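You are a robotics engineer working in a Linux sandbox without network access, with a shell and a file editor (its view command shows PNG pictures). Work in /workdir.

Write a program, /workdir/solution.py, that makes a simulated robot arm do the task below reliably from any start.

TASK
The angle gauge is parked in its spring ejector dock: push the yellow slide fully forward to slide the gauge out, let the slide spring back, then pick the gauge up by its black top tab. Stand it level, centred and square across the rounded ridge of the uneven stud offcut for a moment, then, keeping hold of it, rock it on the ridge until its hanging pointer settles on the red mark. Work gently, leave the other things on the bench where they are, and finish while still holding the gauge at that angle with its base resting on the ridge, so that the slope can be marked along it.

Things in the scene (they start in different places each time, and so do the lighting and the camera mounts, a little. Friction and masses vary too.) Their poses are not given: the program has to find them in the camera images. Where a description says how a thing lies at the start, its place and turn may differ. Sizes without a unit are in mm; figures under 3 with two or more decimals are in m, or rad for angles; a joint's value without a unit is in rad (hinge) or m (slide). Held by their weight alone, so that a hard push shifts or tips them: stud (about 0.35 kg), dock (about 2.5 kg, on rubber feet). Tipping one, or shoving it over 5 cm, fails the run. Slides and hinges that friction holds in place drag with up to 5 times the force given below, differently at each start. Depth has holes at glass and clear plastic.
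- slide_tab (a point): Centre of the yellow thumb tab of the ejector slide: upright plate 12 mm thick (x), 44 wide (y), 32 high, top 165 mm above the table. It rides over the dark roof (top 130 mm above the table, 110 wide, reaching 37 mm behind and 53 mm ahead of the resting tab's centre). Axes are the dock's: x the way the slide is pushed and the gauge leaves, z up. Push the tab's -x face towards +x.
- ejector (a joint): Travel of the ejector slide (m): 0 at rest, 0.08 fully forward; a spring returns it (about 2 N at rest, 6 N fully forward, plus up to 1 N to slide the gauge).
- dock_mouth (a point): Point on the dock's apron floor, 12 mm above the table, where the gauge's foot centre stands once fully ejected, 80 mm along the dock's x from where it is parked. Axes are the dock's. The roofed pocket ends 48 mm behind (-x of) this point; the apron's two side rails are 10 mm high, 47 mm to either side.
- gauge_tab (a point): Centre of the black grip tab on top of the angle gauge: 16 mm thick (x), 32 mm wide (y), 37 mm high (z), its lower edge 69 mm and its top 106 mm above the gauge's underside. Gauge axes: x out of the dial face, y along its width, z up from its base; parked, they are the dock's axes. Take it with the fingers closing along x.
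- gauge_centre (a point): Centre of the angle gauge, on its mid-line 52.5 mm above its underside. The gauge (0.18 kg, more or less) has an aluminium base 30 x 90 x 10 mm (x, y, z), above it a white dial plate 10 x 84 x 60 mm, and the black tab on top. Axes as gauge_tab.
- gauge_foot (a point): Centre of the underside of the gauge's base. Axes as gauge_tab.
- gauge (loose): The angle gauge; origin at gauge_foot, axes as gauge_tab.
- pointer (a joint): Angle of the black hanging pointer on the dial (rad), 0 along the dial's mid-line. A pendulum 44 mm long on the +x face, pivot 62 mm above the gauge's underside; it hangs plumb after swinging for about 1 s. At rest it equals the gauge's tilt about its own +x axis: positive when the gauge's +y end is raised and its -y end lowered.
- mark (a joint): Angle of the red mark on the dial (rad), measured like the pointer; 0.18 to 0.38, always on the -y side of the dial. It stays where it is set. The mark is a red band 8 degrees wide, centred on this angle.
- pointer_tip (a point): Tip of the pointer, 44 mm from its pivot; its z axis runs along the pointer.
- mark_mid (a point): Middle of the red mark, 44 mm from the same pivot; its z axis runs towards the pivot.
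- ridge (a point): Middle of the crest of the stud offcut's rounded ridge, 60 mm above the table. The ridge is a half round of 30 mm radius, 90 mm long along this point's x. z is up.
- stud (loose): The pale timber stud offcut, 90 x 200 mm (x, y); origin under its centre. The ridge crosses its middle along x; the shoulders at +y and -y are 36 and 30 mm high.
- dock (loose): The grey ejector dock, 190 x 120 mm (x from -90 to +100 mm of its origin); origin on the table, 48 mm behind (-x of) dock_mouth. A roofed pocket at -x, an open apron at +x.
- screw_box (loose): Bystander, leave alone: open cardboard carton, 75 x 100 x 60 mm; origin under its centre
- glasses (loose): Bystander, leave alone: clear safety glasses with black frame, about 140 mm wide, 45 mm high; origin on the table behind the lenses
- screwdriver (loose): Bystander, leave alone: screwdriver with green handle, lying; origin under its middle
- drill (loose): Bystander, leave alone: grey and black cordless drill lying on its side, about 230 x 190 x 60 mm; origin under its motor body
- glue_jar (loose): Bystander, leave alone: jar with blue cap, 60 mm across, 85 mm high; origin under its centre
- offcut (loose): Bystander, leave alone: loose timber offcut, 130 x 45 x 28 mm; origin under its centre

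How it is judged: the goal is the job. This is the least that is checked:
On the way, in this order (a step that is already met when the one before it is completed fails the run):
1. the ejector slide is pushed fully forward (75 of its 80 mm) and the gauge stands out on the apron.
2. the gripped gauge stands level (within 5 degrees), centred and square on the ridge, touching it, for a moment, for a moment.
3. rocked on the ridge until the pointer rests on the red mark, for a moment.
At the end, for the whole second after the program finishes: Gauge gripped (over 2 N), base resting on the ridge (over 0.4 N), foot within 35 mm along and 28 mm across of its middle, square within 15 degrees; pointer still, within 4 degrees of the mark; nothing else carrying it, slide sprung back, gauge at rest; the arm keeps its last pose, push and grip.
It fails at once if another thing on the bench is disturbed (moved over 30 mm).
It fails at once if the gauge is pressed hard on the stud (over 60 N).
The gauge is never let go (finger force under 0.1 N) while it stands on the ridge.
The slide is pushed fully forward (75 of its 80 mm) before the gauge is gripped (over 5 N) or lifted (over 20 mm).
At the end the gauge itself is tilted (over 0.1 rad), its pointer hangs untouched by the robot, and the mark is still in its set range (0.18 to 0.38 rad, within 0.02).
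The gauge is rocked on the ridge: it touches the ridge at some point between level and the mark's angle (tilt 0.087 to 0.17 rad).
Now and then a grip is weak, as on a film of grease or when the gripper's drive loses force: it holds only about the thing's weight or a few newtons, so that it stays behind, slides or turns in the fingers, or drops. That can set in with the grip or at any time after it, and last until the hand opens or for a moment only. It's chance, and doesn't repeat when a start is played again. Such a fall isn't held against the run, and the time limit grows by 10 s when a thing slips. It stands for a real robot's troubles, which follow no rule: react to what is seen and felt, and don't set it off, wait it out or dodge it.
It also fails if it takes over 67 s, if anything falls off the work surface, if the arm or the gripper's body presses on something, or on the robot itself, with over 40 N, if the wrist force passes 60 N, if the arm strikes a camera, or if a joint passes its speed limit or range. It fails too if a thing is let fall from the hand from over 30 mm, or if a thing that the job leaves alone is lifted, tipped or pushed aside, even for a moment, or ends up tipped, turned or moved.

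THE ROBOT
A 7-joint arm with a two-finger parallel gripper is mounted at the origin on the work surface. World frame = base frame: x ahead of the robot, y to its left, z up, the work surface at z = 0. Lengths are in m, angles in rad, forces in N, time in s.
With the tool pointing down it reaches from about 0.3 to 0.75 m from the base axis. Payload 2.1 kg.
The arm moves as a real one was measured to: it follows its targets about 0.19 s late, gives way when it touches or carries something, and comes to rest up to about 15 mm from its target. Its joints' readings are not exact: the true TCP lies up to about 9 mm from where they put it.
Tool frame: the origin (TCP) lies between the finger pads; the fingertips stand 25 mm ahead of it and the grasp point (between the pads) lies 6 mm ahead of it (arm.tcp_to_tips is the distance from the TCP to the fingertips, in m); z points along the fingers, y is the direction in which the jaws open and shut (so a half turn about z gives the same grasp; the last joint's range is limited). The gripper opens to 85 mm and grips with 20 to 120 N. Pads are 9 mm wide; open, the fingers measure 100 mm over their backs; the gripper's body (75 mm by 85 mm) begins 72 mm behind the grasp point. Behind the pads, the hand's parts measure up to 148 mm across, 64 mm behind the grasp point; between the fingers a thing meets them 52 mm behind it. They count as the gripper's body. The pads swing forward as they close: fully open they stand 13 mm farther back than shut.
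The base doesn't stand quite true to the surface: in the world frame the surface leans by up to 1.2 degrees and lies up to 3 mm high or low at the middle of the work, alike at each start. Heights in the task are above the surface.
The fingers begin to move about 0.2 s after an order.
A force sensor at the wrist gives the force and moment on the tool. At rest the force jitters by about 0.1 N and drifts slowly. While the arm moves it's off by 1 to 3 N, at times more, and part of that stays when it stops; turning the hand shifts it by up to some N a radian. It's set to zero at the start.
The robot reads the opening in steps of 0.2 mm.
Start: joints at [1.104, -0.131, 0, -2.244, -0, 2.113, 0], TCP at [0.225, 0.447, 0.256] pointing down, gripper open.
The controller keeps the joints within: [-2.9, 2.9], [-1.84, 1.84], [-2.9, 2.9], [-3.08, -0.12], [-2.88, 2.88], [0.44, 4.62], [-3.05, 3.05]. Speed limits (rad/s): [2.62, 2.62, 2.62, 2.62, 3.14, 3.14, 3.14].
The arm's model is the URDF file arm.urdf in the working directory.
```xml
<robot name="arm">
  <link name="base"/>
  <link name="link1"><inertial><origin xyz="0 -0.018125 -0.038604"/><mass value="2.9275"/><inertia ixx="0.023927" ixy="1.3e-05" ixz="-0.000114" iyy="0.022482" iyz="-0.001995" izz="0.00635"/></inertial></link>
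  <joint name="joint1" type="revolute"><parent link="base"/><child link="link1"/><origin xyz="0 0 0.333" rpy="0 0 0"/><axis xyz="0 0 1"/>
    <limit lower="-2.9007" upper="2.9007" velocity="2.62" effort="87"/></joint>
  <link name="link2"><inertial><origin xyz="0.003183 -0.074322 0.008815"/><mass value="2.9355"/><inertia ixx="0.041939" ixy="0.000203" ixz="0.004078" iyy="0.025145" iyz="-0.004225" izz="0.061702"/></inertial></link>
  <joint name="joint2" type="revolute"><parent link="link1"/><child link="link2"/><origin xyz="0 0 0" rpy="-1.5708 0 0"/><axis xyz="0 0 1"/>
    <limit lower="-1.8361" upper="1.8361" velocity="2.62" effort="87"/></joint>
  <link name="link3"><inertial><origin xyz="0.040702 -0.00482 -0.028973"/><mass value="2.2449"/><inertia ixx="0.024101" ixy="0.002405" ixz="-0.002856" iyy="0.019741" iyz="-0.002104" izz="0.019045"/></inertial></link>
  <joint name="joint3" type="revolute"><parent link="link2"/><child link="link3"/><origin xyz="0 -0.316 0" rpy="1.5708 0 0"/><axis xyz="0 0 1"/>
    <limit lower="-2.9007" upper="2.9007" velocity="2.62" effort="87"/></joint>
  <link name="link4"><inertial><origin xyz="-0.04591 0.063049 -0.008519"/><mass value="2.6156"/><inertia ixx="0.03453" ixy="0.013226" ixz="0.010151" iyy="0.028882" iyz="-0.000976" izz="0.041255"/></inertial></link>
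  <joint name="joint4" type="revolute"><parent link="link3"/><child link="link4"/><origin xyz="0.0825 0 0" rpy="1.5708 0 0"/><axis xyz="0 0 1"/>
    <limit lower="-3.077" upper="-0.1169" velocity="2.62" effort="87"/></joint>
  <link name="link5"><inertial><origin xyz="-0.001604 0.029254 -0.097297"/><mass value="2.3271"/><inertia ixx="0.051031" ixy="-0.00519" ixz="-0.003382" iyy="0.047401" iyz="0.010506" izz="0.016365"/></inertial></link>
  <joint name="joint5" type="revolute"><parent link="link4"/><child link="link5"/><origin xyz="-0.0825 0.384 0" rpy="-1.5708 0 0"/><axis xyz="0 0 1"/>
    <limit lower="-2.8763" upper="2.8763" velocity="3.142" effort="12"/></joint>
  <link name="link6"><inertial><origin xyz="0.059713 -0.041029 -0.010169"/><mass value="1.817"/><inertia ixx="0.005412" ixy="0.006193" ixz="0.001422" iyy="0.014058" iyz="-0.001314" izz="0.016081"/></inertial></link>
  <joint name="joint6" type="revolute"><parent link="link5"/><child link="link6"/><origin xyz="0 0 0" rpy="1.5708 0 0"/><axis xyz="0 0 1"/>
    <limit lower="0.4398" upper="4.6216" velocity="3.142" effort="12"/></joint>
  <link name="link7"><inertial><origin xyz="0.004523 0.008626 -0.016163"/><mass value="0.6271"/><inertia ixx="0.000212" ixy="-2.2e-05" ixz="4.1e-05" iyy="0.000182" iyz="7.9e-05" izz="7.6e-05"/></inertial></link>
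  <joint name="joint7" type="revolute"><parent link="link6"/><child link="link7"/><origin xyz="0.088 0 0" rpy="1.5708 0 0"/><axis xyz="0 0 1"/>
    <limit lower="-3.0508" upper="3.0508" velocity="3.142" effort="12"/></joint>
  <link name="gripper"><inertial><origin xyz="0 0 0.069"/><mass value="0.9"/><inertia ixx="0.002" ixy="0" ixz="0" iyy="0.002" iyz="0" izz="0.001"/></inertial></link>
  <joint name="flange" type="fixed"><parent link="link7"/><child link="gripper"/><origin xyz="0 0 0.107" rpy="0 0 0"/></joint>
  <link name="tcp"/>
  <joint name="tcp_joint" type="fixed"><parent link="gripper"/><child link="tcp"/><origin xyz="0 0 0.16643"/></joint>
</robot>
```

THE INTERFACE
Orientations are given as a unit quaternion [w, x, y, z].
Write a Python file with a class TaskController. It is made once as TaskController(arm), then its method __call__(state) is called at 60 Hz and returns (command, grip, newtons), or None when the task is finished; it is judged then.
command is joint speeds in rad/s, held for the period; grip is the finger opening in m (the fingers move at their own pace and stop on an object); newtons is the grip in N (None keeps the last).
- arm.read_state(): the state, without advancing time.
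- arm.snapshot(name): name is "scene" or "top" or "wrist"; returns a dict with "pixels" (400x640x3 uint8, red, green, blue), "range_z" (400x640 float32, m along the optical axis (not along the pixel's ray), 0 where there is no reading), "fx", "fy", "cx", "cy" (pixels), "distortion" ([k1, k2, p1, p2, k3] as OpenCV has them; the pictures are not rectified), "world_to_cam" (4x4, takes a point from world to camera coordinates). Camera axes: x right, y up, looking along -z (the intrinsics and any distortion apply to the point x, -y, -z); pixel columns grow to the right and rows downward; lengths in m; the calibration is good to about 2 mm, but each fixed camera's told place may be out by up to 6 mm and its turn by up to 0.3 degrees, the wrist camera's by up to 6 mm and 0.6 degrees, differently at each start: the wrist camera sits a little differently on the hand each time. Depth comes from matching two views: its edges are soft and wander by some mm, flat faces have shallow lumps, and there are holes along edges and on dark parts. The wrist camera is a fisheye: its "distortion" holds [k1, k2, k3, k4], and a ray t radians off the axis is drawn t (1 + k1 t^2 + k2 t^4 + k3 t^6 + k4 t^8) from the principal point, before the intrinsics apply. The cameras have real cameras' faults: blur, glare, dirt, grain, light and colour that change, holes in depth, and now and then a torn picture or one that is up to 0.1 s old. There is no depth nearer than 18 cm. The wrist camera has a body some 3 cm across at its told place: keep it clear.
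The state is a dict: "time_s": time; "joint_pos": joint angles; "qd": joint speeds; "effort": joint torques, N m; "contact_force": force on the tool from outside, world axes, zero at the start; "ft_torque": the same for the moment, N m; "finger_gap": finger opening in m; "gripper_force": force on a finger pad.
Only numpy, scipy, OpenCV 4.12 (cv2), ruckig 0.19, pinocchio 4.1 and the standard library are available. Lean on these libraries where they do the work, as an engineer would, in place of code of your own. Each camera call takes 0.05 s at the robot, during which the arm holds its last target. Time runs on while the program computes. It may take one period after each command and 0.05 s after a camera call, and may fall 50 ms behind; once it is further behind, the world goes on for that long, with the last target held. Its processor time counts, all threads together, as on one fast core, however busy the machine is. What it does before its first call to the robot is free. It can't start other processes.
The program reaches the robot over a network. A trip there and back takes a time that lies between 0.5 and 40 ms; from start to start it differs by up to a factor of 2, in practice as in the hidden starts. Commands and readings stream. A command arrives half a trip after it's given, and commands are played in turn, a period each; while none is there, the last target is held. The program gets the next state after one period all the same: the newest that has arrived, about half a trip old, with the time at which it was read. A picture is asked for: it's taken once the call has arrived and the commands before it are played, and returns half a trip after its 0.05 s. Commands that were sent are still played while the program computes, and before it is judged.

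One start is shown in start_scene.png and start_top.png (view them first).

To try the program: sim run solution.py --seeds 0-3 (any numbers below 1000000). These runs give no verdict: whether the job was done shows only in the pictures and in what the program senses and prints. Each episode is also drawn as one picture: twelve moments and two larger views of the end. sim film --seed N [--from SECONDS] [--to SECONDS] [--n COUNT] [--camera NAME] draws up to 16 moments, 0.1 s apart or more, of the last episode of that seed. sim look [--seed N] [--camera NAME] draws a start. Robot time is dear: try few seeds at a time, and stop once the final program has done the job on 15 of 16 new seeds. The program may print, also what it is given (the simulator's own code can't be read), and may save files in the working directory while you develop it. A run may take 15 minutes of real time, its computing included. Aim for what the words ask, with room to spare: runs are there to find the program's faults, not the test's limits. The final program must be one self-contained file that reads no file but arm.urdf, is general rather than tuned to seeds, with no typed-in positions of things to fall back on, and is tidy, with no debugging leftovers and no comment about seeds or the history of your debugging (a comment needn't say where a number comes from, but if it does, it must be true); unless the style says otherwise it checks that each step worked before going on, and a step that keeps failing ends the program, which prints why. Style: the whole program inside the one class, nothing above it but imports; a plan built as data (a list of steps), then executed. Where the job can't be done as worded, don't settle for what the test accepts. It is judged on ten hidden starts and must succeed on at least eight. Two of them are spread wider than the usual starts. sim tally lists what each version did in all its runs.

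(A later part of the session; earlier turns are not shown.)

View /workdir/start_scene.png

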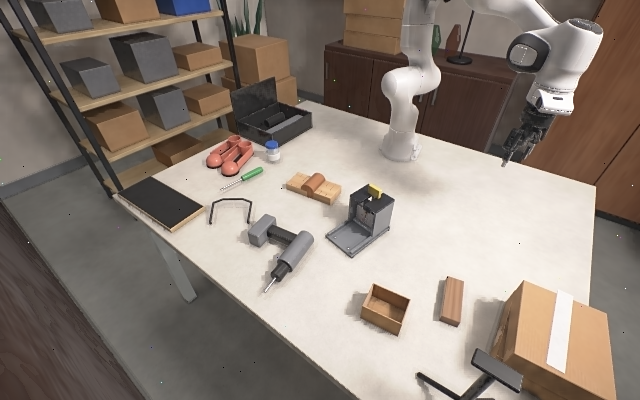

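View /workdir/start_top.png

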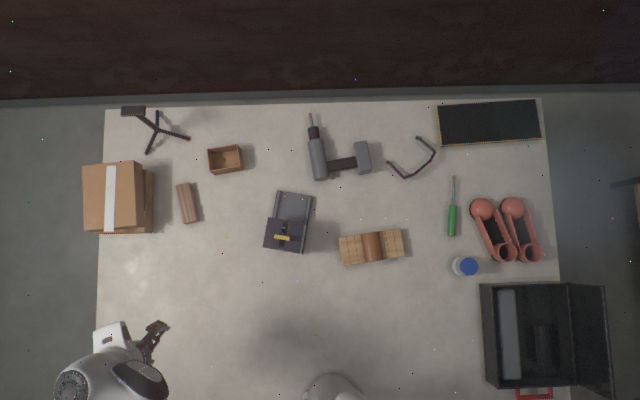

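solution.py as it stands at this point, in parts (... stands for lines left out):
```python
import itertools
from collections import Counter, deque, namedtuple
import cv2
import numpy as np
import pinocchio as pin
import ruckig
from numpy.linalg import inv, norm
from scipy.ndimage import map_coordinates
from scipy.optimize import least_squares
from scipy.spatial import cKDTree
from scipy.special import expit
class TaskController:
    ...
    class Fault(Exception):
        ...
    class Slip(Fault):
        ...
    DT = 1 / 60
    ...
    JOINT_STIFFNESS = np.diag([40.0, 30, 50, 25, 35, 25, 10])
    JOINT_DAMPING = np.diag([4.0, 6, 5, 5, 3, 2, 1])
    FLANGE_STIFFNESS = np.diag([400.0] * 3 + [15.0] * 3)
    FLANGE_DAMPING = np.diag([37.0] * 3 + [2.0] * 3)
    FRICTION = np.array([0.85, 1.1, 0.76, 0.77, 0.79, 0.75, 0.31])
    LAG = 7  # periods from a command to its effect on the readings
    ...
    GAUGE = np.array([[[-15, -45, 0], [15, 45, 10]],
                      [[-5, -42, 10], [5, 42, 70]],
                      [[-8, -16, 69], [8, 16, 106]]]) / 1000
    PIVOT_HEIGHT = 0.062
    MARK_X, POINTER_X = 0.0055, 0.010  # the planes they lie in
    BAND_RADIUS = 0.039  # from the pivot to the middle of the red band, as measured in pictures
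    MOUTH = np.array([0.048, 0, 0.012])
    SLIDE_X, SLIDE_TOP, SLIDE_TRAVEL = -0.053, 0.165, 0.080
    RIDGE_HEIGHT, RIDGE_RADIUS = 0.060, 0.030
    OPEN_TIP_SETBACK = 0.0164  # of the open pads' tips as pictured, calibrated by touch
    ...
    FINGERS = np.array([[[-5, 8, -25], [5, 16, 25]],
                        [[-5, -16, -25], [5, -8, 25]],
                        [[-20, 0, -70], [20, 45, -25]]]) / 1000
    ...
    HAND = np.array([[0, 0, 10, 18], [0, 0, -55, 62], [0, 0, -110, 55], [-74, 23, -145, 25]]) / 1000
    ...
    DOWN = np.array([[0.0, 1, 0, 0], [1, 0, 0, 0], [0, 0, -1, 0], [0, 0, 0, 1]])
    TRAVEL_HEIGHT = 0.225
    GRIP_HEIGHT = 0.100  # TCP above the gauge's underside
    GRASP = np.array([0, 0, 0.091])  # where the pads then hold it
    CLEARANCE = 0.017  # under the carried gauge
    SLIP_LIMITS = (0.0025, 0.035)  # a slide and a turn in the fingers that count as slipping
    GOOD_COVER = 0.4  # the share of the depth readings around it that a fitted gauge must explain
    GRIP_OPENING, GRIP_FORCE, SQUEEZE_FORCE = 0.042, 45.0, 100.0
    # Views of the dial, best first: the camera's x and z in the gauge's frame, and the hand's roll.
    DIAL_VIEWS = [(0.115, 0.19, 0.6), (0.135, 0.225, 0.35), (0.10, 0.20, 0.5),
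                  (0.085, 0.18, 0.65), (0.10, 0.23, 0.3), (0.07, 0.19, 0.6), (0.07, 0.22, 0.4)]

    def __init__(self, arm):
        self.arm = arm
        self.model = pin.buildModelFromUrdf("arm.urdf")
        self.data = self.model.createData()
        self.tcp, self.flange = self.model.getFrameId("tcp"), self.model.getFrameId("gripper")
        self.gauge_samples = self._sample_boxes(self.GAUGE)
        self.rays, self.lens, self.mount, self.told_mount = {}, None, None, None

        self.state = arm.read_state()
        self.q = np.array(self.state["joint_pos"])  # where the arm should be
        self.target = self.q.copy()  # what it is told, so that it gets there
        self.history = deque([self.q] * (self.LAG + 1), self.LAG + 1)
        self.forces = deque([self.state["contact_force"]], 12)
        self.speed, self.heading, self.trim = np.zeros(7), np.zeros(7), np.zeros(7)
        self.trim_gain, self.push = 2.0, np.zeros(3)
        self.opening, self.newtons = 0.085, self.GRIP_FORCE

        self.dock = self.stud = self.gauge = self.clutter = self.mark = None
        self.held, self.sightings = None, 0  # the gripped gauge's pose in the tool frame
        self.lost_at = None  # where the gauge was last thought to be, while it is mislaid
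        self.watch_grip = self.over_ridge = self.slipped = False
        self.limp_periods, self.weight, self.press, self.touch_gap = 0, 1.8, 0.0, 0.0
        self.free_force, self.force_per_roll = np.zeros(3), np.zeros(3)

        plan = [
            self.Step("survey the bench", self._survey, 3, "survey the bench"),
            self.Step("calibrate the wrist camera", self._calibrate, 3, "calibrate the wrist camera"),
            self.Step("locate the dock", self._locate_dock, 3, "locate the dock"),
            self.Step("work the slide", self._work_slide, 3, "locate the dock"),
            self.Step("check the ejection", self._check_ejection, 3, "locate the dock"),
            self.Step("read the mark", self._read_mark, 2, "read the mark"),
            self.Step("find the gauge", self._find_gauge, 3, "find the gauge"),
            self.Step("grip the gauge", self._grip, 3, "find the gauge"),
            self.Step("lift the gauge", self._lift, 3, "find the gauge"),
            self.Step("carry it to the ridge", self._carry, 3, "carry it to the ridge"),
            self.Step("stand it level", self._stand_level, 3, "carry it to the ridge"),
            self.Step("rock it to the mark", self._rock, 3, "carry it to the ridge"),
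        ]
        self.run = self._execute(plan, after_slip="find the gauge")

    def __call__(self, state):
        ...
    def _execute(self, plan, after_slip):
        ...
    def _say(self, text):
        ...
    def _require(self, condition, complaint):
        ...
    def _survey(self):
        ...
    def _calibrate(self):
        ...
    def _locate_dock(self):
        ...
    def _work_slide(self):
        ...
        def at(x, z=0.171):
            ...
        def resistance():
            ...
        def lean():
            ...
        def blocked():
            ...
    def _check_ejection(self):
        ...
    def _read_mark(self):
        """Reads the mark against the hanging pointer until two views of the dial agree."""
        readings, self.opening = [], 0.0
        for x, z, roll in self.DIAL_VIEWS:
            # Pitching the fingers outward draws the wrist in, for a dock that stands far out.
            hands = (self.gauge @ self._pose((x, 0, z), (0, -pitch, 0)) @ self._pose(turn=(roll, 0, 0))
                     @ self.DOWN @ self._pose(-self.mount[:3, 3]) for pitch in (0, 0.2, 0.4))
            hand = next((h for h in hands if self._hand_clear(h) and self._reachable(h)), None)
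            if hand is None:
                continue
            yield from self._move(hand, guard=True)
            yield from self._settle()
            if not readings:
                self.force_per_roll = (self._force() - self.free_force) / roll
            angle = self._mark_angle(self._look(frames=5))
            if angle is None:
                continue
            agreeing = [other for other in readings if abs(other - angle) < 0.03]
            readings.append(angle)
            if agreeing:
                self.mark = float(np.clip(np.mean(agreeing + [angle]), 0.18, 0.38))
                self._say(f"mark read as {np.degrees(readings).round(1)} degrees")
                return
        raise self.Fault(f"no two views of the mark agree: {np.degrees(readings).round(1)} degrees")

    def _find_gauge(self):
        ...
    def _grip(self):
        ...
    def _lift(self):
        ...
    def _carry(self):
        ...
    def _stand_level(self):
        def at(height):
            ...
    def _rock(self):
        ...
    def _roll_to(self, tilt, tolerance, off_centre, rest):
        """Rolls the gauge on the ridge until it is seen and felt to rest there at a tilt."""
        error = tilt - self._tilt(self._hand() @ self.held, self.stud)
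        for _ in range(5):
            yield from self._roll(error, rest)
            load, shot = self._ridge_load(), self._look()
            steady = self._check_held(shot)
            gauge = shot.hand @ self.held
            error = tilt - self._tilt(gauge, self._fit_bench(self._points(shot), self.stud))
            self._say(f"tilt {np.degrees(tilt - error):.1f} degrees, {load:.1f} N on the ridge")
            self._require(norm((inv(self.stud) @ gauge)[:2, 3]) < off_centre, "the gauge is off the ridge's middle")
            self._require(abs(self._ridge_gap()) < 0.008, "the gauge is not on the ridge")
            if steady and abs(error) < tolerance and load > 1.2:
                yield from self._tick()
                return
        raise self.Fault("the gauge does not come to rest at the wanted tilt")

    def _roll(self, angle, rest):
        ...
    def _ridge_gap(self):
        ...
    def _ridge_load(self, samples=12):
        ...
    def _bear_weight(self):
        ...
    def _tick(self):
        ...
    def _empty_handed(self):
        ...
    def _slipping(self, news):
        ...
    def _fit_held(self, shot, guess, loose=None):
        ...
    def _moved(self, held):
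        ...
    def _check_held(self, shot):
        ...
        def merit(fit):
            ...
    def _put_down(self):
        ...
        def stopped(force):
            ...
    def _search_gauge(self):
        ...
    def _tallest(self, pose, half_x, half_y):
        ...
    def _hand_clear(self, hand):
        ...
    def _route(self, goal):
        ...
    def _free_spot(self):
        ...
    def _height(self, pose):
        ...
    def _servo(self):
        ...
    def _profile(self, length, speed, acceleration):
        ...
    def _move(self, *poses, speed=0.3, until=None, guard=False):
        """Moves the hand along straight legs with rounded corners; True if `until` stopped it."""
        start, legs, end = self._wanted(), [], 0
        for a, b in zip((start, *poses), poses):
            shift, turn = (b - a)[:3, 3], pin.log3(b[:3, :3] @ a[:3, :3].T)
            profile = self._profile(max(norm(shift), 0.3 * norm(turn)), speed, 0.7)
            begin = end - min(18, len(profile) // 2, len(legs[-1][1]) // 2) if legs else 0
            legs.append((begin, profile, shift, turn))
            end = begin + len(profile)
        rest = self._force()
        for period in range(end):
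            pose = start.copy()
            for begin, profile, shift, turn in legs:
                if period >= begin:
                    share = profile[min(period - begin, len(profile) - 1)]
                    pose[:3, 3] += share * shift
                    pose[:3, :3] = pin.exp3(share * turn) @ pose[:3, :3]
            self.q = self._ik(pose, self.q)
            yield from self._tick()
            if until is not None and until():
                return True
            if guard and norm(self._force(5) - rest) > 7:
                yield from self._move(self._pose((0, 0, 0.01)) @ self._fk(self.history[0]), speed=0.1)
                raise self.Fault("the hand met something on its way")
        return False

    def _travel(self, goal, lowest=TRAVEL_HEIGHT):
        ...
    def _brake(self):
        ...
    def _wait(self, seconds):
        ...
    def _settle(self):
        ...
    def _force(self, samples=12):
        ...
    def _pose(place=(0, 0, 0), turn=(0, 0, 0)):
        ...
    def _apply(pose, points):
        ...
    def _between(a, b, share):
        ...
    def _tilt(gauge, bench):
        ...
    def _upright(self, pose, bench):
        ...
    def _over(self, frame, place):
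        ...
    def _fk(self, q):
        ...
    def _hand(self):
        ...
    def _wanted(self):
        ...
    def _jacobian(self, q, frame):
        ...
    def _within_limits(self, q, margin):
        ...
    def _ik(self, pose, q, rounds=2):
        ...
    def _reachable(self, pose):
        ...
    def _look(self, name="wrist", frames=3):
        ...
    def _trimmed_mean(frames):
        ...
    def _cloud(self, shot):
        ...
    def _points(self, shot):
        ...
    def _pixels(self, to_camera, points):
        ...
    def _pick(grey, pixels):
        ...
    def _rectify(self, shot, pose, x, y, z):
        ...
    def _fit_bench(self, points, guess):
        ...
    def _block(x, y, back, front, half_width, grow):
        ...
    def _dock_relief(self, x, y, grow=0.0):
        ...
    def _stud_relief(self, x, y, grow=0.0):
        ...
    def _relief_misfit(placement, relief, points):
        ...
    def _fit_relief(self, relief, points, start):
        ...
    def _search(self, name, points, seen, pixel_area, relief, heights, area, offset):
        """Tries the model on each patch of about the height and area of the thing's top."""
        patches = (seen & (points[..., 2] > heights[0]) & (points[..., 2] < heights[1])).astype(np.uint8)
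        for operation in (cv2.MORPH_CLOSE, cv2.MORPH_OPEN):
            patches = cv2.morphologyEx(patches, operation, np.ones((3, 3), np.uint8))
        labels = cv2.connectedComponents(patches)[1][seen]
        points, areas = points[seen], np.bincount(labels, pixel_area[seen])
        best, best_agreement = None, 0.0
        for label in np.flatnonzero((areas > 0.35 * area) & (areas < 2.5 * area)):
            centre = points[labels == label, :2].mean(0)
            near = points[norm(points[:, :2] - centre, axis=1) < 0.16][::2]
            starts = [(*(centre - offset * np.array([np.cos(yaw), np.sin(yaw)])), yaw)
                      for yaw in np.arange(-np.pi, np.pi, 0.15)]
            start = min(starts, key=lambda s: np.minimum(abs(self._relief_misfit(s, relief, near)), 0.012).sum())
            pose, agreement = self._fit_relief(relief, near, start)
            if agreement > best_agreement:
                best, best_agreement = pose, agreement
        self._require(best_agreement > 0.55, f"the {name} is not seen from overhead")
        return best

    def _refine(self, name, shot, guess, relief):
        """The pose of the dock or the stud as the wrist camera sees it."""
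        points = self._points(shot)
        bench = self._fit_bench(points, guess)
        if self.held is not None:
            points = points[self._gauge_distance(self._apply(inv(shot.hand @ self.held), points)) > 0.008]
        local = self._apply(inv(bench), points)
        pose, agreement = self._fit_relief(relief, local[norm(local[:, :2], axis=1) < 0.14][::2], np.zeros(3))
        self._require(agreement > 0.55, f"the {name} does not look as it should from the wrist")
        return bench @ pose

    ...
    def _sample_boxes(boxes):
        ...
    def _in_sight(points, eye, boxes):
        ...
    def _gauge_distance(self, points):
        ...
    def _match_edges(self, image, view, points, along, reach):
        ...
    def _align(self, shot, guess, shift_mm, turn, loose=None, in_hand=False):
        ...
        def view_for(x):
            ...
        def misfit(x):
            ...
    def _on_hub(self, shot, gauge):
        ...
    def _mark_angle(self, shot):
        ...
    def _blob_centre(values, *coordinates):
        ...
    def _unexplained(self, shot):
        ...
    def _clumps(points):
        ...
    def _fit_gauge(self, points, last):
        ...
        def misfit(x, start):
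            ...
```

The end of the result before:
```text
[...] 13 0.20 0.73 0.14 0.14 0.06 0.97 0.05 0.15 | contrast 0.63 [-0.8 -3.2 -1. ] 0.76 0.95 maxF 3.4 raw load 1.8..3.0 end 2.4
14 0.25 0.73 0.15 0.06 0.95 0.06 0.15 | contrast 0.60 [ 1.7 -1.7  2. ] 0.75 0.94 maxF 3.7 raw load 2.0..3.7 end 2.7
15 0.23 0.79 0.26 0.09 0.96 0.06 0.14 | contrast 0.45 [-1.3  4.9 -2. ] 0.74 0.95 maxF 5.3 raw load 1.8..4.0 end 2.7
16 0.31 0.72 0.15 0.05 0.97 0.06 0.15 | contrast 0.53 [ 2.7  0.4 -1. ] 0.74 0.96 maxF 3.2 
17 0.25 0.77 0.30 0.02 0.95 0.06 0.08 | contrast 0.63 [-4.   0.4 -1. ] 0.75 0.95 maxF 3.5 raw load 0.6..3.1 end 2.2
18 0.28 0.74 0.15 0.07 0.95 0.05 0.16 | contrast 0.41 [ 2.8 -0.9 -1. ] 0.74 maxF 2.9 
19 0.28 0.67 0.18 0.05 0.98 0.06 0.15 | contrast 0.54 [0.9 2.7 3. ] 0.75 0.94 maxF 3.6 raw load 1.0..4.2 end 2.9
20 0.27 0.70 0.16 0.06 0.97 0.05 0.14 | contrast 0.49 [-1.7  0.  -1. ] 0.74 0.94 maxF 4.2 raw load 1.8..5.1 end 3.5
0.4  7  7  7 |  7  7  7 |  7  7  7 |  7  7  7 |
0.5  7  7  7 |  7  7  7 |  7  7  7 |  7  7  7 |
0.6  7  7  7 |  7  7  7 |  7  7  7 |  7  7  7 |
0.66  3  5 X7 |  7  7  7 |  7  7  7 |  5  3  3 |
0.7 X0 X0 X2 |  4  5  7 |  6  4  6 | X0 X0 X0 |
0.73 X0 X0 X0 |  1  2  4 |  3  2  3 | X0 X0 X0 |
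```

```bash
cd /workdir; python - <<'E'
s=open('solution.py').read()
def rep(a,b):
    global s
    assert s.count(a)==1,a
    s=s.replace(a,b)
rep("best_agreement > 0.55","best_agreement > self.GOOD_RELIEF")
rep("self._require(agreement > 0.55","self._require(agreement > self.GOOD_RELIEF")
rep("    GRIP_OPENING,","    GOOD_RELIEF = 0.5  # the share of the dock's or the stud's top that must be at the right height\n    GRIP_OPENING,")
rep("- rest) > 7:","- rest) > 8.5:")
rep("readings, self.opening = [], 0.0","readings, self.opening = self.mark_readings, 0.0")
rep("        self.held, self.sightings = None, 0","        self.mark_readings = []\n        self.held, self.sightings = None, 0")
rep('''            self._say(f"tilt {np.degrees(tilt - error):.1f} degrees, {load:.1f} N on the ridge")
            self._require(norm((inv(self.stud) @ gauge)[:2, 3]) < off_centre, "the gauge is off the ridge's middle")
''','''            aside = norm((inv(self.stud) @ gauge)[:2, 3])
            self._say(f"tilt {np.degrees(tilt - error):.1f} degrees, {1000 * aside:.0f} mm off centre, "
                      f"{load:.1f} N on the ridge")
            self._require(aside < off_centre, "the gauge is off the ridge's middle")
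''')
open('solution.py','w').write(s)
E
cat solution.py; awk 'length>120' solution.py
```

```text
import itertools
from collections import Counter, deque, namedtuple

import cv2
import numpy as np
import pinocchio as pin
import ruckig
from numpy.linalg import inv, norm
from scipy.ndimage import map_coordinates
from scipy.optimize import least_squares
from scipy.spatial import cKDTree
from scipy.special import expit


class TaskController:
    """Ejects the angle gauge, reads its mark and rocks it on the ridge to that angle.

    Poses are 4x4 matrices in the world frame; lengths are in m, angles in rad. Actions are
    generators that yield once per control period and raise Fault when their check fails.
    """

    Step = namedtuple("Step", "name action tries retry_from")
    Shot = namedtuple("Shot", "image depth rays camera hand")
    Fit = namedtuple("Fit", "pose cover sharpness")

    class Fault(Exception):
        """A step did not achieve its aim."""

    class Slip(Fault):
        """The gauge is no longer firmly in the fingers."""

    DT = 1 / 60

    # The arm as a spring and damper with dry friction, fitted to logged moves.
    JOINT_STIFFNESS = np.diag([40.0, 30, 50, 25, 35, 25, 10])
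    JOINT_DAMPING = np.diag([4.0, 6, 5, 5, 3, 2, 1])
    FLANGE_STIFFNESS = np.diag([400.0] * 3 + [15.0] * 3)
    FLANGE_DAMPING = np.diag([37.0] * 3 + [2.0] * 3)
    FRICTION = np.array([0.85, 1.1, 0.76, 0.77, 0.79, 0.75, 0.31])
    LAG = 7  # periods from a command to its effect on the readings

    # Shapes, each in its thing's own frame. The gauge is three boxes: base, dial and tab.
    GAUGE = np.array([[[-15, -45, 0], [15, 45, 10]],
                      [[-5, -42, 10], [5, 42, 70]],
                      [[-8, -16, 69], [8, 16, 106]]]) / 1000
    PIVOT_HEIGHT = 0.062
    MARK_X, POINTER_X = 0.0055, 0.010  # the planes they lie in
    BAND_RADIUS = 0.039  # from the pivot to the middle of the red band, as measured in pictures
    MOUTH = np.array([0.048, 0, 0.012])
    SLIDE_X, SLIDE_TOP, SLIDE_TRAVEL = -0.053, 0.165, 0.080
    RIDGE_HEIGHT, RIDGE_RADIUS = 0.060, 0.030
    OPEN_TIP_SETBACK = 0.0164  # of the open pads' tips as pictured, calibrated by touch
    # What hides the gauge from the wrist camera while it is held, in the tool frame.
    FINGERS = np.array([[[-5, 8, -25], [5, 16, 25]],
                        [[-5, -16, -25], [5, -8, 25]],
                        [[-20, 0, -70], [20, 45, -25]]]) / 1000
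    # Balls (x, y, z, radius) that cover the shut hand and its camera, in the tool frame.
    HAND = np.array([[0, 0, 10, 18], [0, 0, -55, 62], [0, 0, -110, 55], [-74, 23, -145, 25]]) / 1000

    # Fingers down and closing along a thing's x: the camera is then on its +x, -y side.
    DOWN = np.array([[0.0, 1, 0, 0], [1, 0, 0, 0], [0, 0, -1, 0], [0, 0, 0, 1]])
    TRAVEL_HEIGHT = 0.225
    GRIP_HEIGHT = 0.100  # TCP above the gauge's underside
    GRASP = np.array([0, 0, 0.091])  # where the pads then hold it
    CLEARANCE = 0.017  # under the carried gauge
    SLIP_LIMITS = (0.0025, 0.035)  # a slide and a turn in the fingers that count as slipping
    GOOD_COVER = 0.4  # the share of the depth readings around it that a fitted gauge must explain
    GOOD_RELIEF = 0.5  # the share of the dock's or the stud's top that must be at the right height
    GRIP_OPENING, GRIP_FORCE, SQUEEZE_FORCE = 0.042, 45.0, 100.0
    # Views of the dial, best first: the camera's x and z in the gauge's frame, and the hand's roll.
    DIAL_VIEWS = [(0.115, 0.19, 0.6), (0.135, 0.225, 0.35), (0.10, 0.20, 0.5),
                  (0.085, 0.18, 0.65), (0.10, 0.23, 0.3), (0.07, 0.19, 0.6), (0.07, 0.22, 0.4)]

    def __init__(self, arm):
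        self.arm = arm
        self.model = pin.buildModelFromUrdf("arm.urdf")
        self.data = self.model.createData()
        self.tcp, self.flange = self.model.getFrameId("tcp"), self.model.getFrameId("gripper")
        self.gauge_samples = self._sample_boxes(self.GAUGE)
        self.rays, self.lens, self.mount, self.told_mount = {}, None, None, None

        self.state = arm.read_state()
        self.q = np.array(self.state["joint_pos"])  # where the arm should be
        self.target = self.q.copy()  # what it is told, so that it gets there
        self.history = deque([self.q] * (self.LAG + 1), self.LAG + 1)
        self.forces = deque([self.state["contact_force"]], 12)
        self.speed, self.heading, self.trim = np.zeros(7), np.zeros(7), np.zeros(7)
        self.trim_gain, self.push = 2.0, np.zeros(3)
        self.opening, self.newtons = 0.085, self.GRIP_FORCE

        self.dock = self.stud = self.gauge = self.clutter = self.mark = None
        self.mark_readings = []
        self.held, self.sightings = None, 0  # the gripped gauge's pose in the tool frame
        self.lost_at = None  # where the gauge was last thought to be, while it is mislaid
        self.watch_grip = self.over_ridge = self.slipped = False
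        self.limp_periods, self.weight, self.press, self.touch_gap = 0, 1.8, 0.0, 0.0
        self.free_force, self.force_per_roll = np.zeros(3), np.zeros(3)

        plan = [
            self.Step("survey the bench", self._survey, 3, "survey the bench"),
            self.Step("calibrate the wrist camera", self._calibrate, 3, "calibrate the wrist camera"),
            self.Step("locate the dock", self._locate_dock, 3, "locate the dock"),
            self.Step("work the slide", self._work_slide, 3, "locate the dock"),
            self.Step("check the ejection", self._check_ejection, 3, "locate the dock"),
            self.Step("read the mark", self._read_mark, 2, "read the mark"),
            self.Step("find the gauge", self._find_gauge, 3, "find the gauge"),
            self.Step("grip the gauge", self._grip, 3, "find the gauge"),
            self.Step("lift the gauge", self._lift, 3, "find the gauge"),
            self.Step("carry it to the ridge", self._carry, 3, "carry it to the ridge"),
            self.Step("stand it level", self._stand_level, 3, "carry it to the ridge"),
            self.Step("rock it to the mark", self._rock, 3, "carry it to the ridge"),
        ]
        self.run = self._execute(plan, after_slip="find the gauge")

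    def __call__(self, state):
        self.state = state
        self.forces.append(state["contact_force"])
        try:
            next(self.run)
        except StopIteration:
            return None
        return self._servo(), self.opening, self.newtons

    def _execute(self, plan, after_slip):
        names = [step.name for step in plan]
        failures, index = Counter(), 0
        while index < len(plan):
            step = plan[index]
            try:
                yield from step.action()
                index += 1
            except self.Fault as fault:
                failures[step.name] += 1
                self._say(f"'{step.name}' failed: {fault}")
                if failures[step.name] >= step.tries:
                    self._say(f"giving up: '{step.name}' failed {step.tries} times")
                    return
                index = names.index(after_slip if isinstance(fault, self.Slip) else step.retry_from)
        self._say("done: holding the gauge on the ridge with its pointer on the mark")

    def _say(self, text):
        print(f"{self.state['time_s']:5.1f} s  {text}")

    def _require(self, condition, complaint):
        if not condition:
            raise self.Fault(complaint)

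    # ------------------------------------------------------------------ steps

    def _survey(self):
        """Finds the dock, the stud and all that stands on the bench from overhead."""
        yield
        shot = self._look("top")
        points = self._cloud(shot)
        reach = norm(points[..., :2], axis=-1)
        seen = (shot.depth > 0) & (reach > 0.2) & (reach < 0.95) & (points[..., 0] > 0.1)
        bench = self._fit_bench(points[seen & (reach < 0.75)], np.eye(4))
        points = self._apply(inv(bench), points)
        pixel_area = shot.depth ** 2 * (shot.rays[200, 321, 0] - shot.rays[200, 320, 0]) ** 2
        self.dock = bench @ self._search(
            "dock", points, seen, pixel_area, self._dock_relief, (0.115, 0.175), 0.0099, -0.045)
        self.stud = bench @ self._search(
            "stud", points, seen, pixel_area, self._stud_relief, (0.045, 0.072), 0.0045, 0.0)
        if self.stud[:3, 0] @ self.dock[:3, 0] < 0:
            self.stud = self.stud @ self._pose(turn=(0, 0, np.pi))
        standing = points[seen & (points[..., 2] > 0.009) & (points[..., 2] < 0.22)]
        self.clutter = np.c_[self._apply(bench, standing)[:, :2], standing[:, 2]]

    def _calibrate(self):
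        """Corrects the wrist camera's place on the hand from the outline of the open pads."""
        yield
        shot = self._look()
        half, tip = self.state["finger_gap"] / 2, self.arm.tcp_to_tips - self.OPEN_TIP_SETBACK
        outline, outward = [], []
        for side in (1, -1):
            outline += [(0.0045, side * half, tip - z) for z in np.linspace(0.002, 0.024, 8)]
            outline += [(x, side * half, tip) for x in np.linspace(-0.003, 0.003, 4)]
            outline += [(-0.0045, side * (half + y), tip) for y in np.linspace(0.0005, 0.004, 5)]
            outward += [(0, -side * 0.001, 0)] * 12 + [(-0.001, 0, 0)] * 5
        grey = np.log(cv2.GaussianBlur(shot.image.mean(2), (0, 0), 0.7) + 10)
        shift = np.zeros(3)
        for span, count in (((0.008, 0.008, 0.006), (13, 13, 5)), ((0.0012, 0.0012, 0.003), (7, 7, 7))):
            axes = [np.linspace(-s, s, n) for s, n in zip(span, count)]
            shifts = shift + np.array(list(itertools.product(*axes)))
            out, within = (
                self._pick(grey, self._pixels(inv(self.mount), shifts[:, None] + outline + k * np.array(outward)))
                for k in (1, -1))
            contrast = np.tanh(out - within).mean(1)
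            shift = shifts[contrast.argmax()]
        if contrast.max() < 0.15:
            yield from self._move(self._pose((0, -0.05, 0)) @ self._wanted())
            yield from self._settle()
            raise self.Fault("the finger pads do not stand out against the bench")
        self.mount = self._pose(-shift) @ self.mount

    def _locate_dock(self):
        self.opening = 0.085
        yield from self._travel(self._over(self.dock, (-0.075, 0.05, 0.24)))
        yield from self._settle()
        dock = self._refine("dock", self._look(), self.dock, self._dock_relief)
        shift = np.r_[dock[:2, 3] - self.dock[:2, 3], 0]
        self.dock, self.stud, self.clutter = dock, self._pose(shift) @ self.stud, self.clutter + shift

    def _work_slide(self):
        """Pushes the slide to its stop with the shut fingers, then eases it back."""
        def at(x, z=0.171):
            return self._over(self.dock, (x, 0, z))

        def resistance():
            return (rest - self._force(3)) @ forward

        def lean():
            self.push += 0.08 * (np.clip(resistance(), 0, 7) * forward - self.push)

        def blocked():
            lean()
            return resistance() > limit

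        forward, touch = self.dock[:3, 0], self.SLIDE_X - 0.0125
        end = touch + self.SLIDE_TRAVEL
        self.opening = 0.0
        yield from self._move(at(touch - 0.021, 0.215), at(touch - 0.021), speed=0.15, guard=True)
        yield from self._settle()
        rest, limit, self.trim_gain = self._force(), 13.0, 0.0
        yield from self._move(at(end - 0.009), speed=0.06, until=blocked)
        yield from self._wait(0.15)
        limit = min((rest - self._force()) @ forward + 3.0, 13.0)
        stopped = yield from self._move(at(end + 0.02), speed=0.02, until=blocked)
        yield from self._wait(0.3)
        reached = (inv(self.dock) @ self._hand())[0, 3]
        yield from self._move(at(touch - 0.011), speed=0.09, until=lean)
        self.push, self.trim_gain = np.zeros(3), 2.0
        yield from self._move(at(touch - 0.013, self.TRAVEL_HEIGHT))
        self._say(f"slide stopped at {1000 * (reached - touch):.1f} mm")
        self._require(stopped, "no end stop was felt")
        self._require(reached > end - 0.005, "the slide stopped short")

    def _check_ejection(self):
        self.opening = self.GRIP_OPENING
        yield from self._move(self._over(self.dock, (0.025, 0.03, 0.215)))
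        yield from self._settle()
        shot = self._look()
        self.free_force = self._force()
        self.dock = self._fit_bench(self._points(shot), self.dock)
        self.gauge, cover, _ = self._align(
            shot, self.dock @ self._pose(self.MOUTH), (5, 5, 3), (0.01, 0.01, 0.03), self._unexplained(shot))
        self._require(cover > self.GOOD_COVER, "the gauge is not seen on the apron")
        self._require((inv(self.dock) @ self.gauge)[0, 3] > self.MOUTH[0] - 0.007, "the gauge is not fully out")
        x, y = np.meshgrid(np.linspace(-0.004, 0.004, 3), np.linspace(-0.012, 0.012, 7))
        tab, roof = (np.median(np.log(8 + self._rectify(shot, self.dock, x + at[0], y + at[1], at[2])), (0, 1))
                     for at in ((self.SLIDE_X, 0, self.SLIDE_TOP), (-0.03, -0.035, 0.13)))
        self._require((tab - roof) @ [0.5, 0.5, -1] > 0.1, "the yellow slide has not sprung back")

    def _read_mark(self):
        """Reads the mark against the hanging pointer until two views of the dial agree."""
        readings, self.opening = self.mark_readings, 0.0
        for x, z, roll in self.DIAL_VIEWS:
            # Pitching the fingers outward draws the wrist in, for a dock that stands far out.
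            hands = (self.gauge @ self._pose((x, 0, z), (0, -pitch, 0)) @ self._pose(turn=(roll, 0, 0))
                     @ self.DOWN @ self._pose(-self.mount[:3, 3]) for pitch in (0, 0.2, 0.4))
            hand = next((h for h in hands if self._hand_clear(h) and self._reachable(h)), None)
            if hand is None:
                continue
            yield from self._move(hand, guard=True)
            yield from self._settle()
            if not readings:
                self.force_per_roll = (self._force() - self.free_force) / roll
            angle = self._mark_angle(self._look(frames=5))
            if angle is None:
                continue
            agreeing = [other for other in readings if abs(other - angle) < 0.03]
            readings.append(angle)
            if agreeing:
                self.mark = float(np.clip(np.mean(agreeing + [angle]), 0.18, 0.38))
                self._say(f"mark read as {np.degrees(readings).round(1)} degrees")
                return
        raise self.Fault(f"no two views of the mark agree: {np.degrees(readings).round(1)} degrees")

    def _find_gauge(self):
        """Looks at the gauge from just above its tab; puts it down first if it is still held."""
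        if self.held is not None:
            yield from self._put_down()
        if self.lost_at is not None:
            yield from self._search_gauge()
        self.opening = self.GRIP_OPENING
        yield from self._travel(self._over(self.gauge, (0, 0, self.GRIP_HEIGHT + 0.06)), lowest=0.16)
        yield from self._settle()
        shot = self._look()
        gauge, cover, _ = self._align(shot, self.gauge, (5, 5, 3), (0.02, 0.01, 0.03), self._unexplained(shot))
< truncated lines 290-742 >
... mode="nearest")

    def _rectify(self, shot, pose, x, y, z):
        """The colours seen at a grid of points given in a thing's frame."""
        pixels = self._pixels(inv(shot.camera) @ pose, np.stack(np.broadcast_arrays(x, y, z), -1))
        return cv2.remap(shot.image, pixels.astype(np.float32), None, cv2.INTER_CUBIC).clip(0)

    # ------------------------------------------------------------------ bench, dock and stud

    def _fit_bench(self, points, guess):
        """The frame `guess`, moved onto the plane of the bench."""
        local = self._apply(inv(guess), points[::5])
        terms, plane = np.c_[local[:, :2], np.ones(len(local))], np.zeros(3)
        for band in (0.025, 0.012, 0.008, 0.005, 0.004, 0.003):
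            near = abs(terms @ plane - local[:, 2]) < band
            self._require(near.sum() > 200, "the bench is not seen")
            plane = np.linalg.lstsq(terms[near], local[near, 2], rcond=None)[0]
        return guess @ self._pose((0, 0, plane[2]), (plane[1], -plane[0], 0))

    @staticmethod
    def _block(x, y, back, front, half_width, grow):
        soft = 0.002
        return (expit((x - back + grow) / soft) * expit((front + grow - x) / soft)
                * expit((half_width + grow - abs(y)) / soft))

    def _dock_relief(self, x, y, grow=0.0):
        return 0.012 * self._block(x, y, -0.09, 0.1, 0.06, grow) + 0.118 * self._block(x, y, -0.09, 0, 0.055, grow)

    def _stud_relief(self, x, y, grow=0.0):
        ridge = 0.03 + np.sqrt(np.maximum((self.RIDGE_RADIUS + grow) ** 2 - y ** 2, 0))
        return self._block(x, y, -0.045, 0.045, 0.1, grow) * np.maximum(0.033, ridge)

    @staticmethod
    def _relief_misfit(placement, relief, points):
        x, y, yaw = placement
        dx, dy, cos, sin = points[:, 0] - x, points[:, 1] - y, np.cos(yaw), np.sin(yaw)
        return relief(cos * dx + sin * dy, cos * dy - sin * dx) - points[:, 2]

    def _fit_relief(self, relief, points, start):
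        """Fits a height model to points; returns its pose and the share of it that they bear out."""
        fit = least_squares(self._relief_misfit, start, args=(relief, points), loss="soft_l1",
                            f_scale=0.003, x_scale=[0.01, 0.01, 0.1], max_nfev=15)
        covered = fit.fun + points[:, 2] > 0.008
        agreement = (abs(fit.fun[covered]) < 0.008).sum() / max(covered.sum(), 200)
        return self._pose((*fit.x[:2], 0), (0, 0, fit.x[2])), agreement

    def _search(self, name, points, seen, pixel_area, relief, heights, area, offset):
        """Tries the model on each patch of about the height and area of the thing's top."""
        patches = (seen & (points[..., 2] > heights[0]) & (points[..., 2] < heights[1])).astype(np.uint8)
        for operation in (cv2.MORPH_CLOSE, cv2.MORPH_OPEN):
            patches = cv2.morphologyEx(patches, operation, np.ones((3, 3), np.uint8))
        labels = cv2.connectedComponents(patches)[1][seen]
        points, areas = points[seen], np.bincount(labels, pixel_area[seen])
        best, best_agreement = None, 0.0
        for label in np.flatnonzero((areas > 0.35 * area) & (areas < 2.5 * area)):
            centre = points[labels == label, :2].mean(0)
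            near = points[norm(points[:, :2] - centre, axis=1) < 0.16][::2]
            starts = [(*(centre - offset * np.array([np.cos(yaw), np.sin(yaw)])), yaw)
                      for yaw in np.arange(-np.pi, np.pi, 0.15)]
            start = min(starts, key=lambda s: np.minimum(abs(self._relief_misfit(s, relief, near)), 0.012).sum())
            pose, agreement = self._fit_relief(relief, near, start)
            if agreement > best_agreement:
                best, best_agreement = pose, agreement
        self._require(best_agreement > self.GOOD_RELIEF, f"the {name} is not seen from overhead")
        return best

    def _refine(self, name, shot, guess, relief):
        """The pose of the dock or the stud as the wrist camera sees it."""
        points = self._points(shot)
        bench = self._fit_bench(points, guess)
        if self.held is not None:
            points = points[self._gauge_distance(self._apply(inv(shot.hand @ self.held), points)) > 0.008]
        local = self._apply(inv(bench), points)
        pose, agreement = self._fit_relief(relief, local[norm(local[:, :2], axis=1) < 0.14][::2], np.zeros(3))
        self._require(agreement > self.GOOD_RELIEF, f"the {name} does not look as it should from the wrist")
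        return bench @ pose

    # ------------------------------------------------------------------ the gauge

    @staticmethod
    def _sample_boxes(boxes):
        """Points on the boxes' edges with their directions, and on their faces with their normals."""
        edges, along, faces, normals = [], [], [], []
        for (low, high), a in itertools.product(boxes, range(3)):
            b, c = (a + 1) % 3, (a + 2) % 3
            order, size = np.argsort([a, b, c]), high - low
            count = round(size[a] / 0.005)
            run = low[a] + size[a] * (np.arange(count) + 0.5) / count
            for point in itertools.product(run, (low[b], high[b]), (low[c], high[c])):
                edges.append(np.array(point)[order])
                along.append(np.eye(3)[a])
            grid = [np.linspace(low[k] + 0.0025, high[k] - 0.0025, round(size[k] / 0.003)) for k in (b, c)]
            for point in itertools.product((low[a], high[a]), *grid):
                faces.append(np.array(point)[order])
                normals.append(np.eye(3)[a] * (1 if point[0] == high[a] else -1))
        return tuple(map(np.array, (edges, along, faces, normals)))

    @staticmethod
    def _in_sight(points, eye, boxes):
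        """Which points are not hidden from the eye by any of the boxes."""
        ray = (eye - points)[:, None] + 1e-12
        a, b = (boxes[:, 0] + 1e-4 - points[:, None]) / ray, (boxes[:, 1] - 1e-4 - points[:, None]) / ray
        enter, leave = np.minimum(a, b).max(2), np.maximum(a, b).min(2)
        return ~((enter < leave) & (leave > 0)).any(1)

    def _gauge_distance(self, points):
        """Signed distance from points in the gauge's frame to its surface."""
        beyond = abs(points[:, None] - self.GAUGE.mean(1)) - (self.GAUGE[:, 1] - self.GAUGE[:, 0]) / 2
        return (norm(np.maximum(beyond, 0), axis=2) + np.minimum(beyond.max(2), 0)).min(1)

    def _match_edges(self, image, view, points, along, reach):
        """For each model edge point: the colour edge found across it, that line's normal, a weight."""
        pixels = self._pixels(view, points)
        tangent = self._pixels(view, points + 0.002 * along) - pixels
        normal = tangent[:, ::-1] * [1, -1] / norm(tangent, axis=1, keepdims=True)
        offsets = np.arange(-reach - 1, reach + 1.01, 0.25)
        grid = (pixels[:, None, None] + offsets[:, None, None] * normal[:, None, None]
                + np.linspace(-1, 1, 5)[:, None] * tangent[:, None, None])
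        strips = cv2.remap(image, grid.reshape(len(points), -1, 2).astype(np.float32), None, cv2.INTER_CUBIC)
        colour = strips.reshape(len(points), len(offsets), 5, 3).mean(2)
        slope, offsets = norm(colour[:, 4:] - colour[:, :-4], axis=2), offsets[3:-3]
        peaks = slope[:, 1:-1] * ((slope[:, 1:-1] >= slope[:, 2:]) & (slope[:, 1:-1] > slope[:, :-2]))
        best = (peaks * np.exp(-(offsets / reach) ** 2)).argmax(1)
        strength = peaks[np.arange(len(points)), best]
        return pixels + offsets[best, None] * normal, normal, strength ** 2 / (strength ** 2 + 12 ** 2)

    def _align(self, shot, guess, shift_mm, turn, loose=None, in_hand=False):
        """Fits the gauge to a picture's edges and depth, given how far off the guess may be.

        The fit's cover is the share of the `loose` points around the gauge that lie on it, and its
        sharpness is how well the edges that run along the gauge's x are matched.
        """
        edges, along, faces, normals = self.gauge_samples
        doubt = np.r_[np.array(shift_mm) / 1000, turn]
        image, start, change = cv2.GaussianBlur(shot.image, (0, 0), 0.6), inv(shot.camera) @ guess, np.zeros(6)
        centre = self.GRASP if in_hand else np.zeros(3)

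        def view_for(x):
            return start @ self._pose(x[:3] + centre, x[3:]) @ self._pose(-centre)

        def misfit(x):
            view = view_for(x)
            return np.r_[((self._pixels(view, edges[shown]) - found) * across).sum(1) / 0.5,
                         ((self._apply(inv(view), measured) - faces[facing]) * normals[facing]).sum(1) / 0.001]

        for reach in (6, 4, 2.5, 2):
            view = view_for(change)
            eye = inv(view)[:3, 3]
            shown = self._in_sight(edges, eye, self.GAUGE)
            if in_hand:
                shown &= self._in_sight(self._apply(self.mount @ view, edges), self.mount[:3, 3], self.FINGERS)
            found, across, strength = self._match_edges(image, view, edges[shown], along[shown], reach)
            facing = np.flatnonzero(((eye - faces) * normals).sum(1) > 0.45 * norm(eye - faces, axis=1))
            facing = facing[self._in_sight(faces[facing], eye, self.GAUGE)]
            u, v = np.clip(np.rint(self._pixels(view, faces[facing])).astype(int), 0, [639, 399]).T
            read = shot.depth[v, u] > 0
            facing, measured = facing[read], (shot.rays[v, u] * shot.depth[v, u, None])[read]
            trust = np.r_[strength, np.full(len(facing), 0.4)]
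            for _ in range(2):
                weight = np.sqrt(trust) / (1 + (misfit(change) / (0.6 * reach)) ** 2)
                change = least_squares(lambda x: np.r_[weight * misfit(x), x / doubt], change,
                                       method="lm", x_scale=doubt, max_nfev=2).x
        pose, cover = shot.camera @ view_for(change), 0.0
        matched = strength / (1 + (misfit(change)[:len(strength)] / 1.5) ** 2)
        if loose is not None:
            local = self._apply(inv(pose), loose)
            local = local[(abs(local - [0, 0, 0.05]) < [0.016, 0.08, 0.08]).all(1)]
            cover = np.sum(1 / (1 + (self._gauge_distance(local) / 0.001) ** 2)) / max(len(local), 60)
        return self.Fit(pose, cover, matched[along[shown, 0] == 1].mean())

    def _on_hub(self, shot, gauge):
        """The pose shifted across the line of sight so that its pivot lies on the brass hub."""
        y, z = np.meshgrid(np.arange(-0.014, 0.014, 0.0005), np.arange(-0.018, 0.034, 0.0005))
        colour = np.log(8 + self._rectify(shot, gauge, self.POINTER_X, y, self.PIVOT_HEIGHT + z))
        brass = cv2.GaussianBlur(colour @ [0.5, 0.5, -1], (0, 0), 4)
        shift = np.array([0, *self._blob_centre(brass - np.percentile(brass, 75), y, z)])
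        sight = (inv(gauge) @ shot.camera)[:3, 3] - [self.POINTER_X, 0, self.PIVOT_HEIGHT]
        return gauge @ self._pose(shift - sight * (shift @ sight) / (sight @ sight))

    def _mark_angle(self, shot):
        """The angle from the hanging pointer to the red mark, or None if they are not clear."""
        gauge = self._align(shot, self._on_hub(shot, self.gauge), (3, 3, 3), (0.01, 0.01, 0.01)).pose
        y, z = np.meshgrid(np.arange(-0.007, 0.007, 0.0002), np.arange(0.024, 0.05, 0.0005))
        shade = np.log(8 + self._rectify(shot, gauge, self.POINTER_X, y, z)).mean((0, 2))
        darkness = np.median(shade) - shade
        middle, = self._blob_centre(darkness[None], y[:1])

        y, z = np.meshgrid(np.arange(-0.028, 0.002, 0.00025), np.arange(0.004, 0.044, 0.0005))
        redness = np.log(8 + self._rectify(shot, gauge, self.MARK_X, y + middle, z)) @ [1, -0.5, -0.5]
        redness = cv2.GaussianBlur(redness - np.median(redness), (0, 0), 4)
        aside, below = self._blob_centre(redness, -y, self.PIVOT_HEIGHT - z)
        radius = np.hypot(aside, below)
        if darkness.max() < 0.05 or redness.max() < 0.08 or abs(radius - self.BAND_RADIUS) > 0.006:
            return None
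        angle = np.arcsin(2 * aside / (radius + self.BAND_RADIUS))
        return angle if 0.14 < angle < 0.42 else None

    @staticmethod
    def _blob_centre(values, *coordinates):
        """The centre of the patch around the highest value."""
        level = 0.4 * values.max()
        labels = cv2.connectedComponents((values >= level).astype(np.uint8))[1]
        weight = np.clip(values - level, 0, level) * (labels == labels.flat[values.argmax()]) + 1e-12
        return [np.average(axis, weights=weight) for axis in coordinates]

    def _unexplained(self, shot):
        """The points under the hand that stand above the bench and all that is known to be on it."""
        points = self._points(shot)
        bench = self._fit_bench(points, self._upright(shot.camera, self.dock))
        height = self._apply(inv(bench), points)[:, 2]
        raised = (height > 0.006) & (norm((points - shot.camera[:3, 3])[:, :2], axis=1) < 0.22)
        points, height, others = points[raised], height[raised], self.clutter * [1, 1, 0]
        for pose, relief in ((self.dock, self._dock_relief), (self.stud, self._stud_relief)):
            height -= relief(*self._apply(inv(pose), points)[:, :2].T, 0.008)
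            others = others[relief(*self._apply(inv(pose), others)[:, :2].T, 0.02) < 0.004]
        x, y, _ = self._apply(inv(self.dock), points).T
        pocket, rails = self._block(x, y, -0.09, 0, 0.055, 0.012), self._block(x, y, 0, 0.1, 0.06, 0.008)
        height -= 0.1 * pocket + 0.01 * rails
        apart = np.isinf(cKDTree(others[:, :2]).query(points[:, :2], distance_upper_bound=0.015)[0])
        return points[apart & (height > 0.006)]

    @staticmethod
    def _clumps(points):
        """Up to three gauge-sized groups of points, the densest first."""
        clumps = []
        while len(points) > 40 and len(clumps) < 3:
            seed = points[cKDTree(points).query_ball_point(points, 0.04, return_length=True).argmax()]
            near = norm((points - seed)[:, :2], axis=1) < 0.075
            clumps.append(points[near])
            points = points[~near]
        return clumps

    def _fit_gauge(self, points, last):
        """The gauge's pose that fits the points best, from starts standing, leaning and lying."""
        def misfit(x, start):
            return self._gauge_distance(self._apply(inv(start @ self._pose(x[:3], x[3:])), points))

        points, fits = points[::max(1, len(points) // 200)], []
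        for turn in ((0, 0, 0), (0, 0, 0.6), (0, 0, -0.6), (0.55, 0, 0), (-0.55, 0, 0), (0, 1.5, 0), (0, -1.5, 0)):
            start = last @ self._pose(turn=turn)
            start[:3, 3] = points.mean(0) - start[:3, 2] * (0.055 if turn[1] else 0.07) - last[:3, 2] * 0.006
            fit = least_squares(misfit, np.zeros(6), args=(start,), loss="soft_l1", f_scale=0.002,
                                x_scale=[0.01] * 3 + [0.2] * 3, max_nfev=20)
            fits.append((fit.cost, start @ self._pose(fit.x[:3], fit.x[3:])))
        return min(fits, key=lambda fit: fit[0])[1]
```

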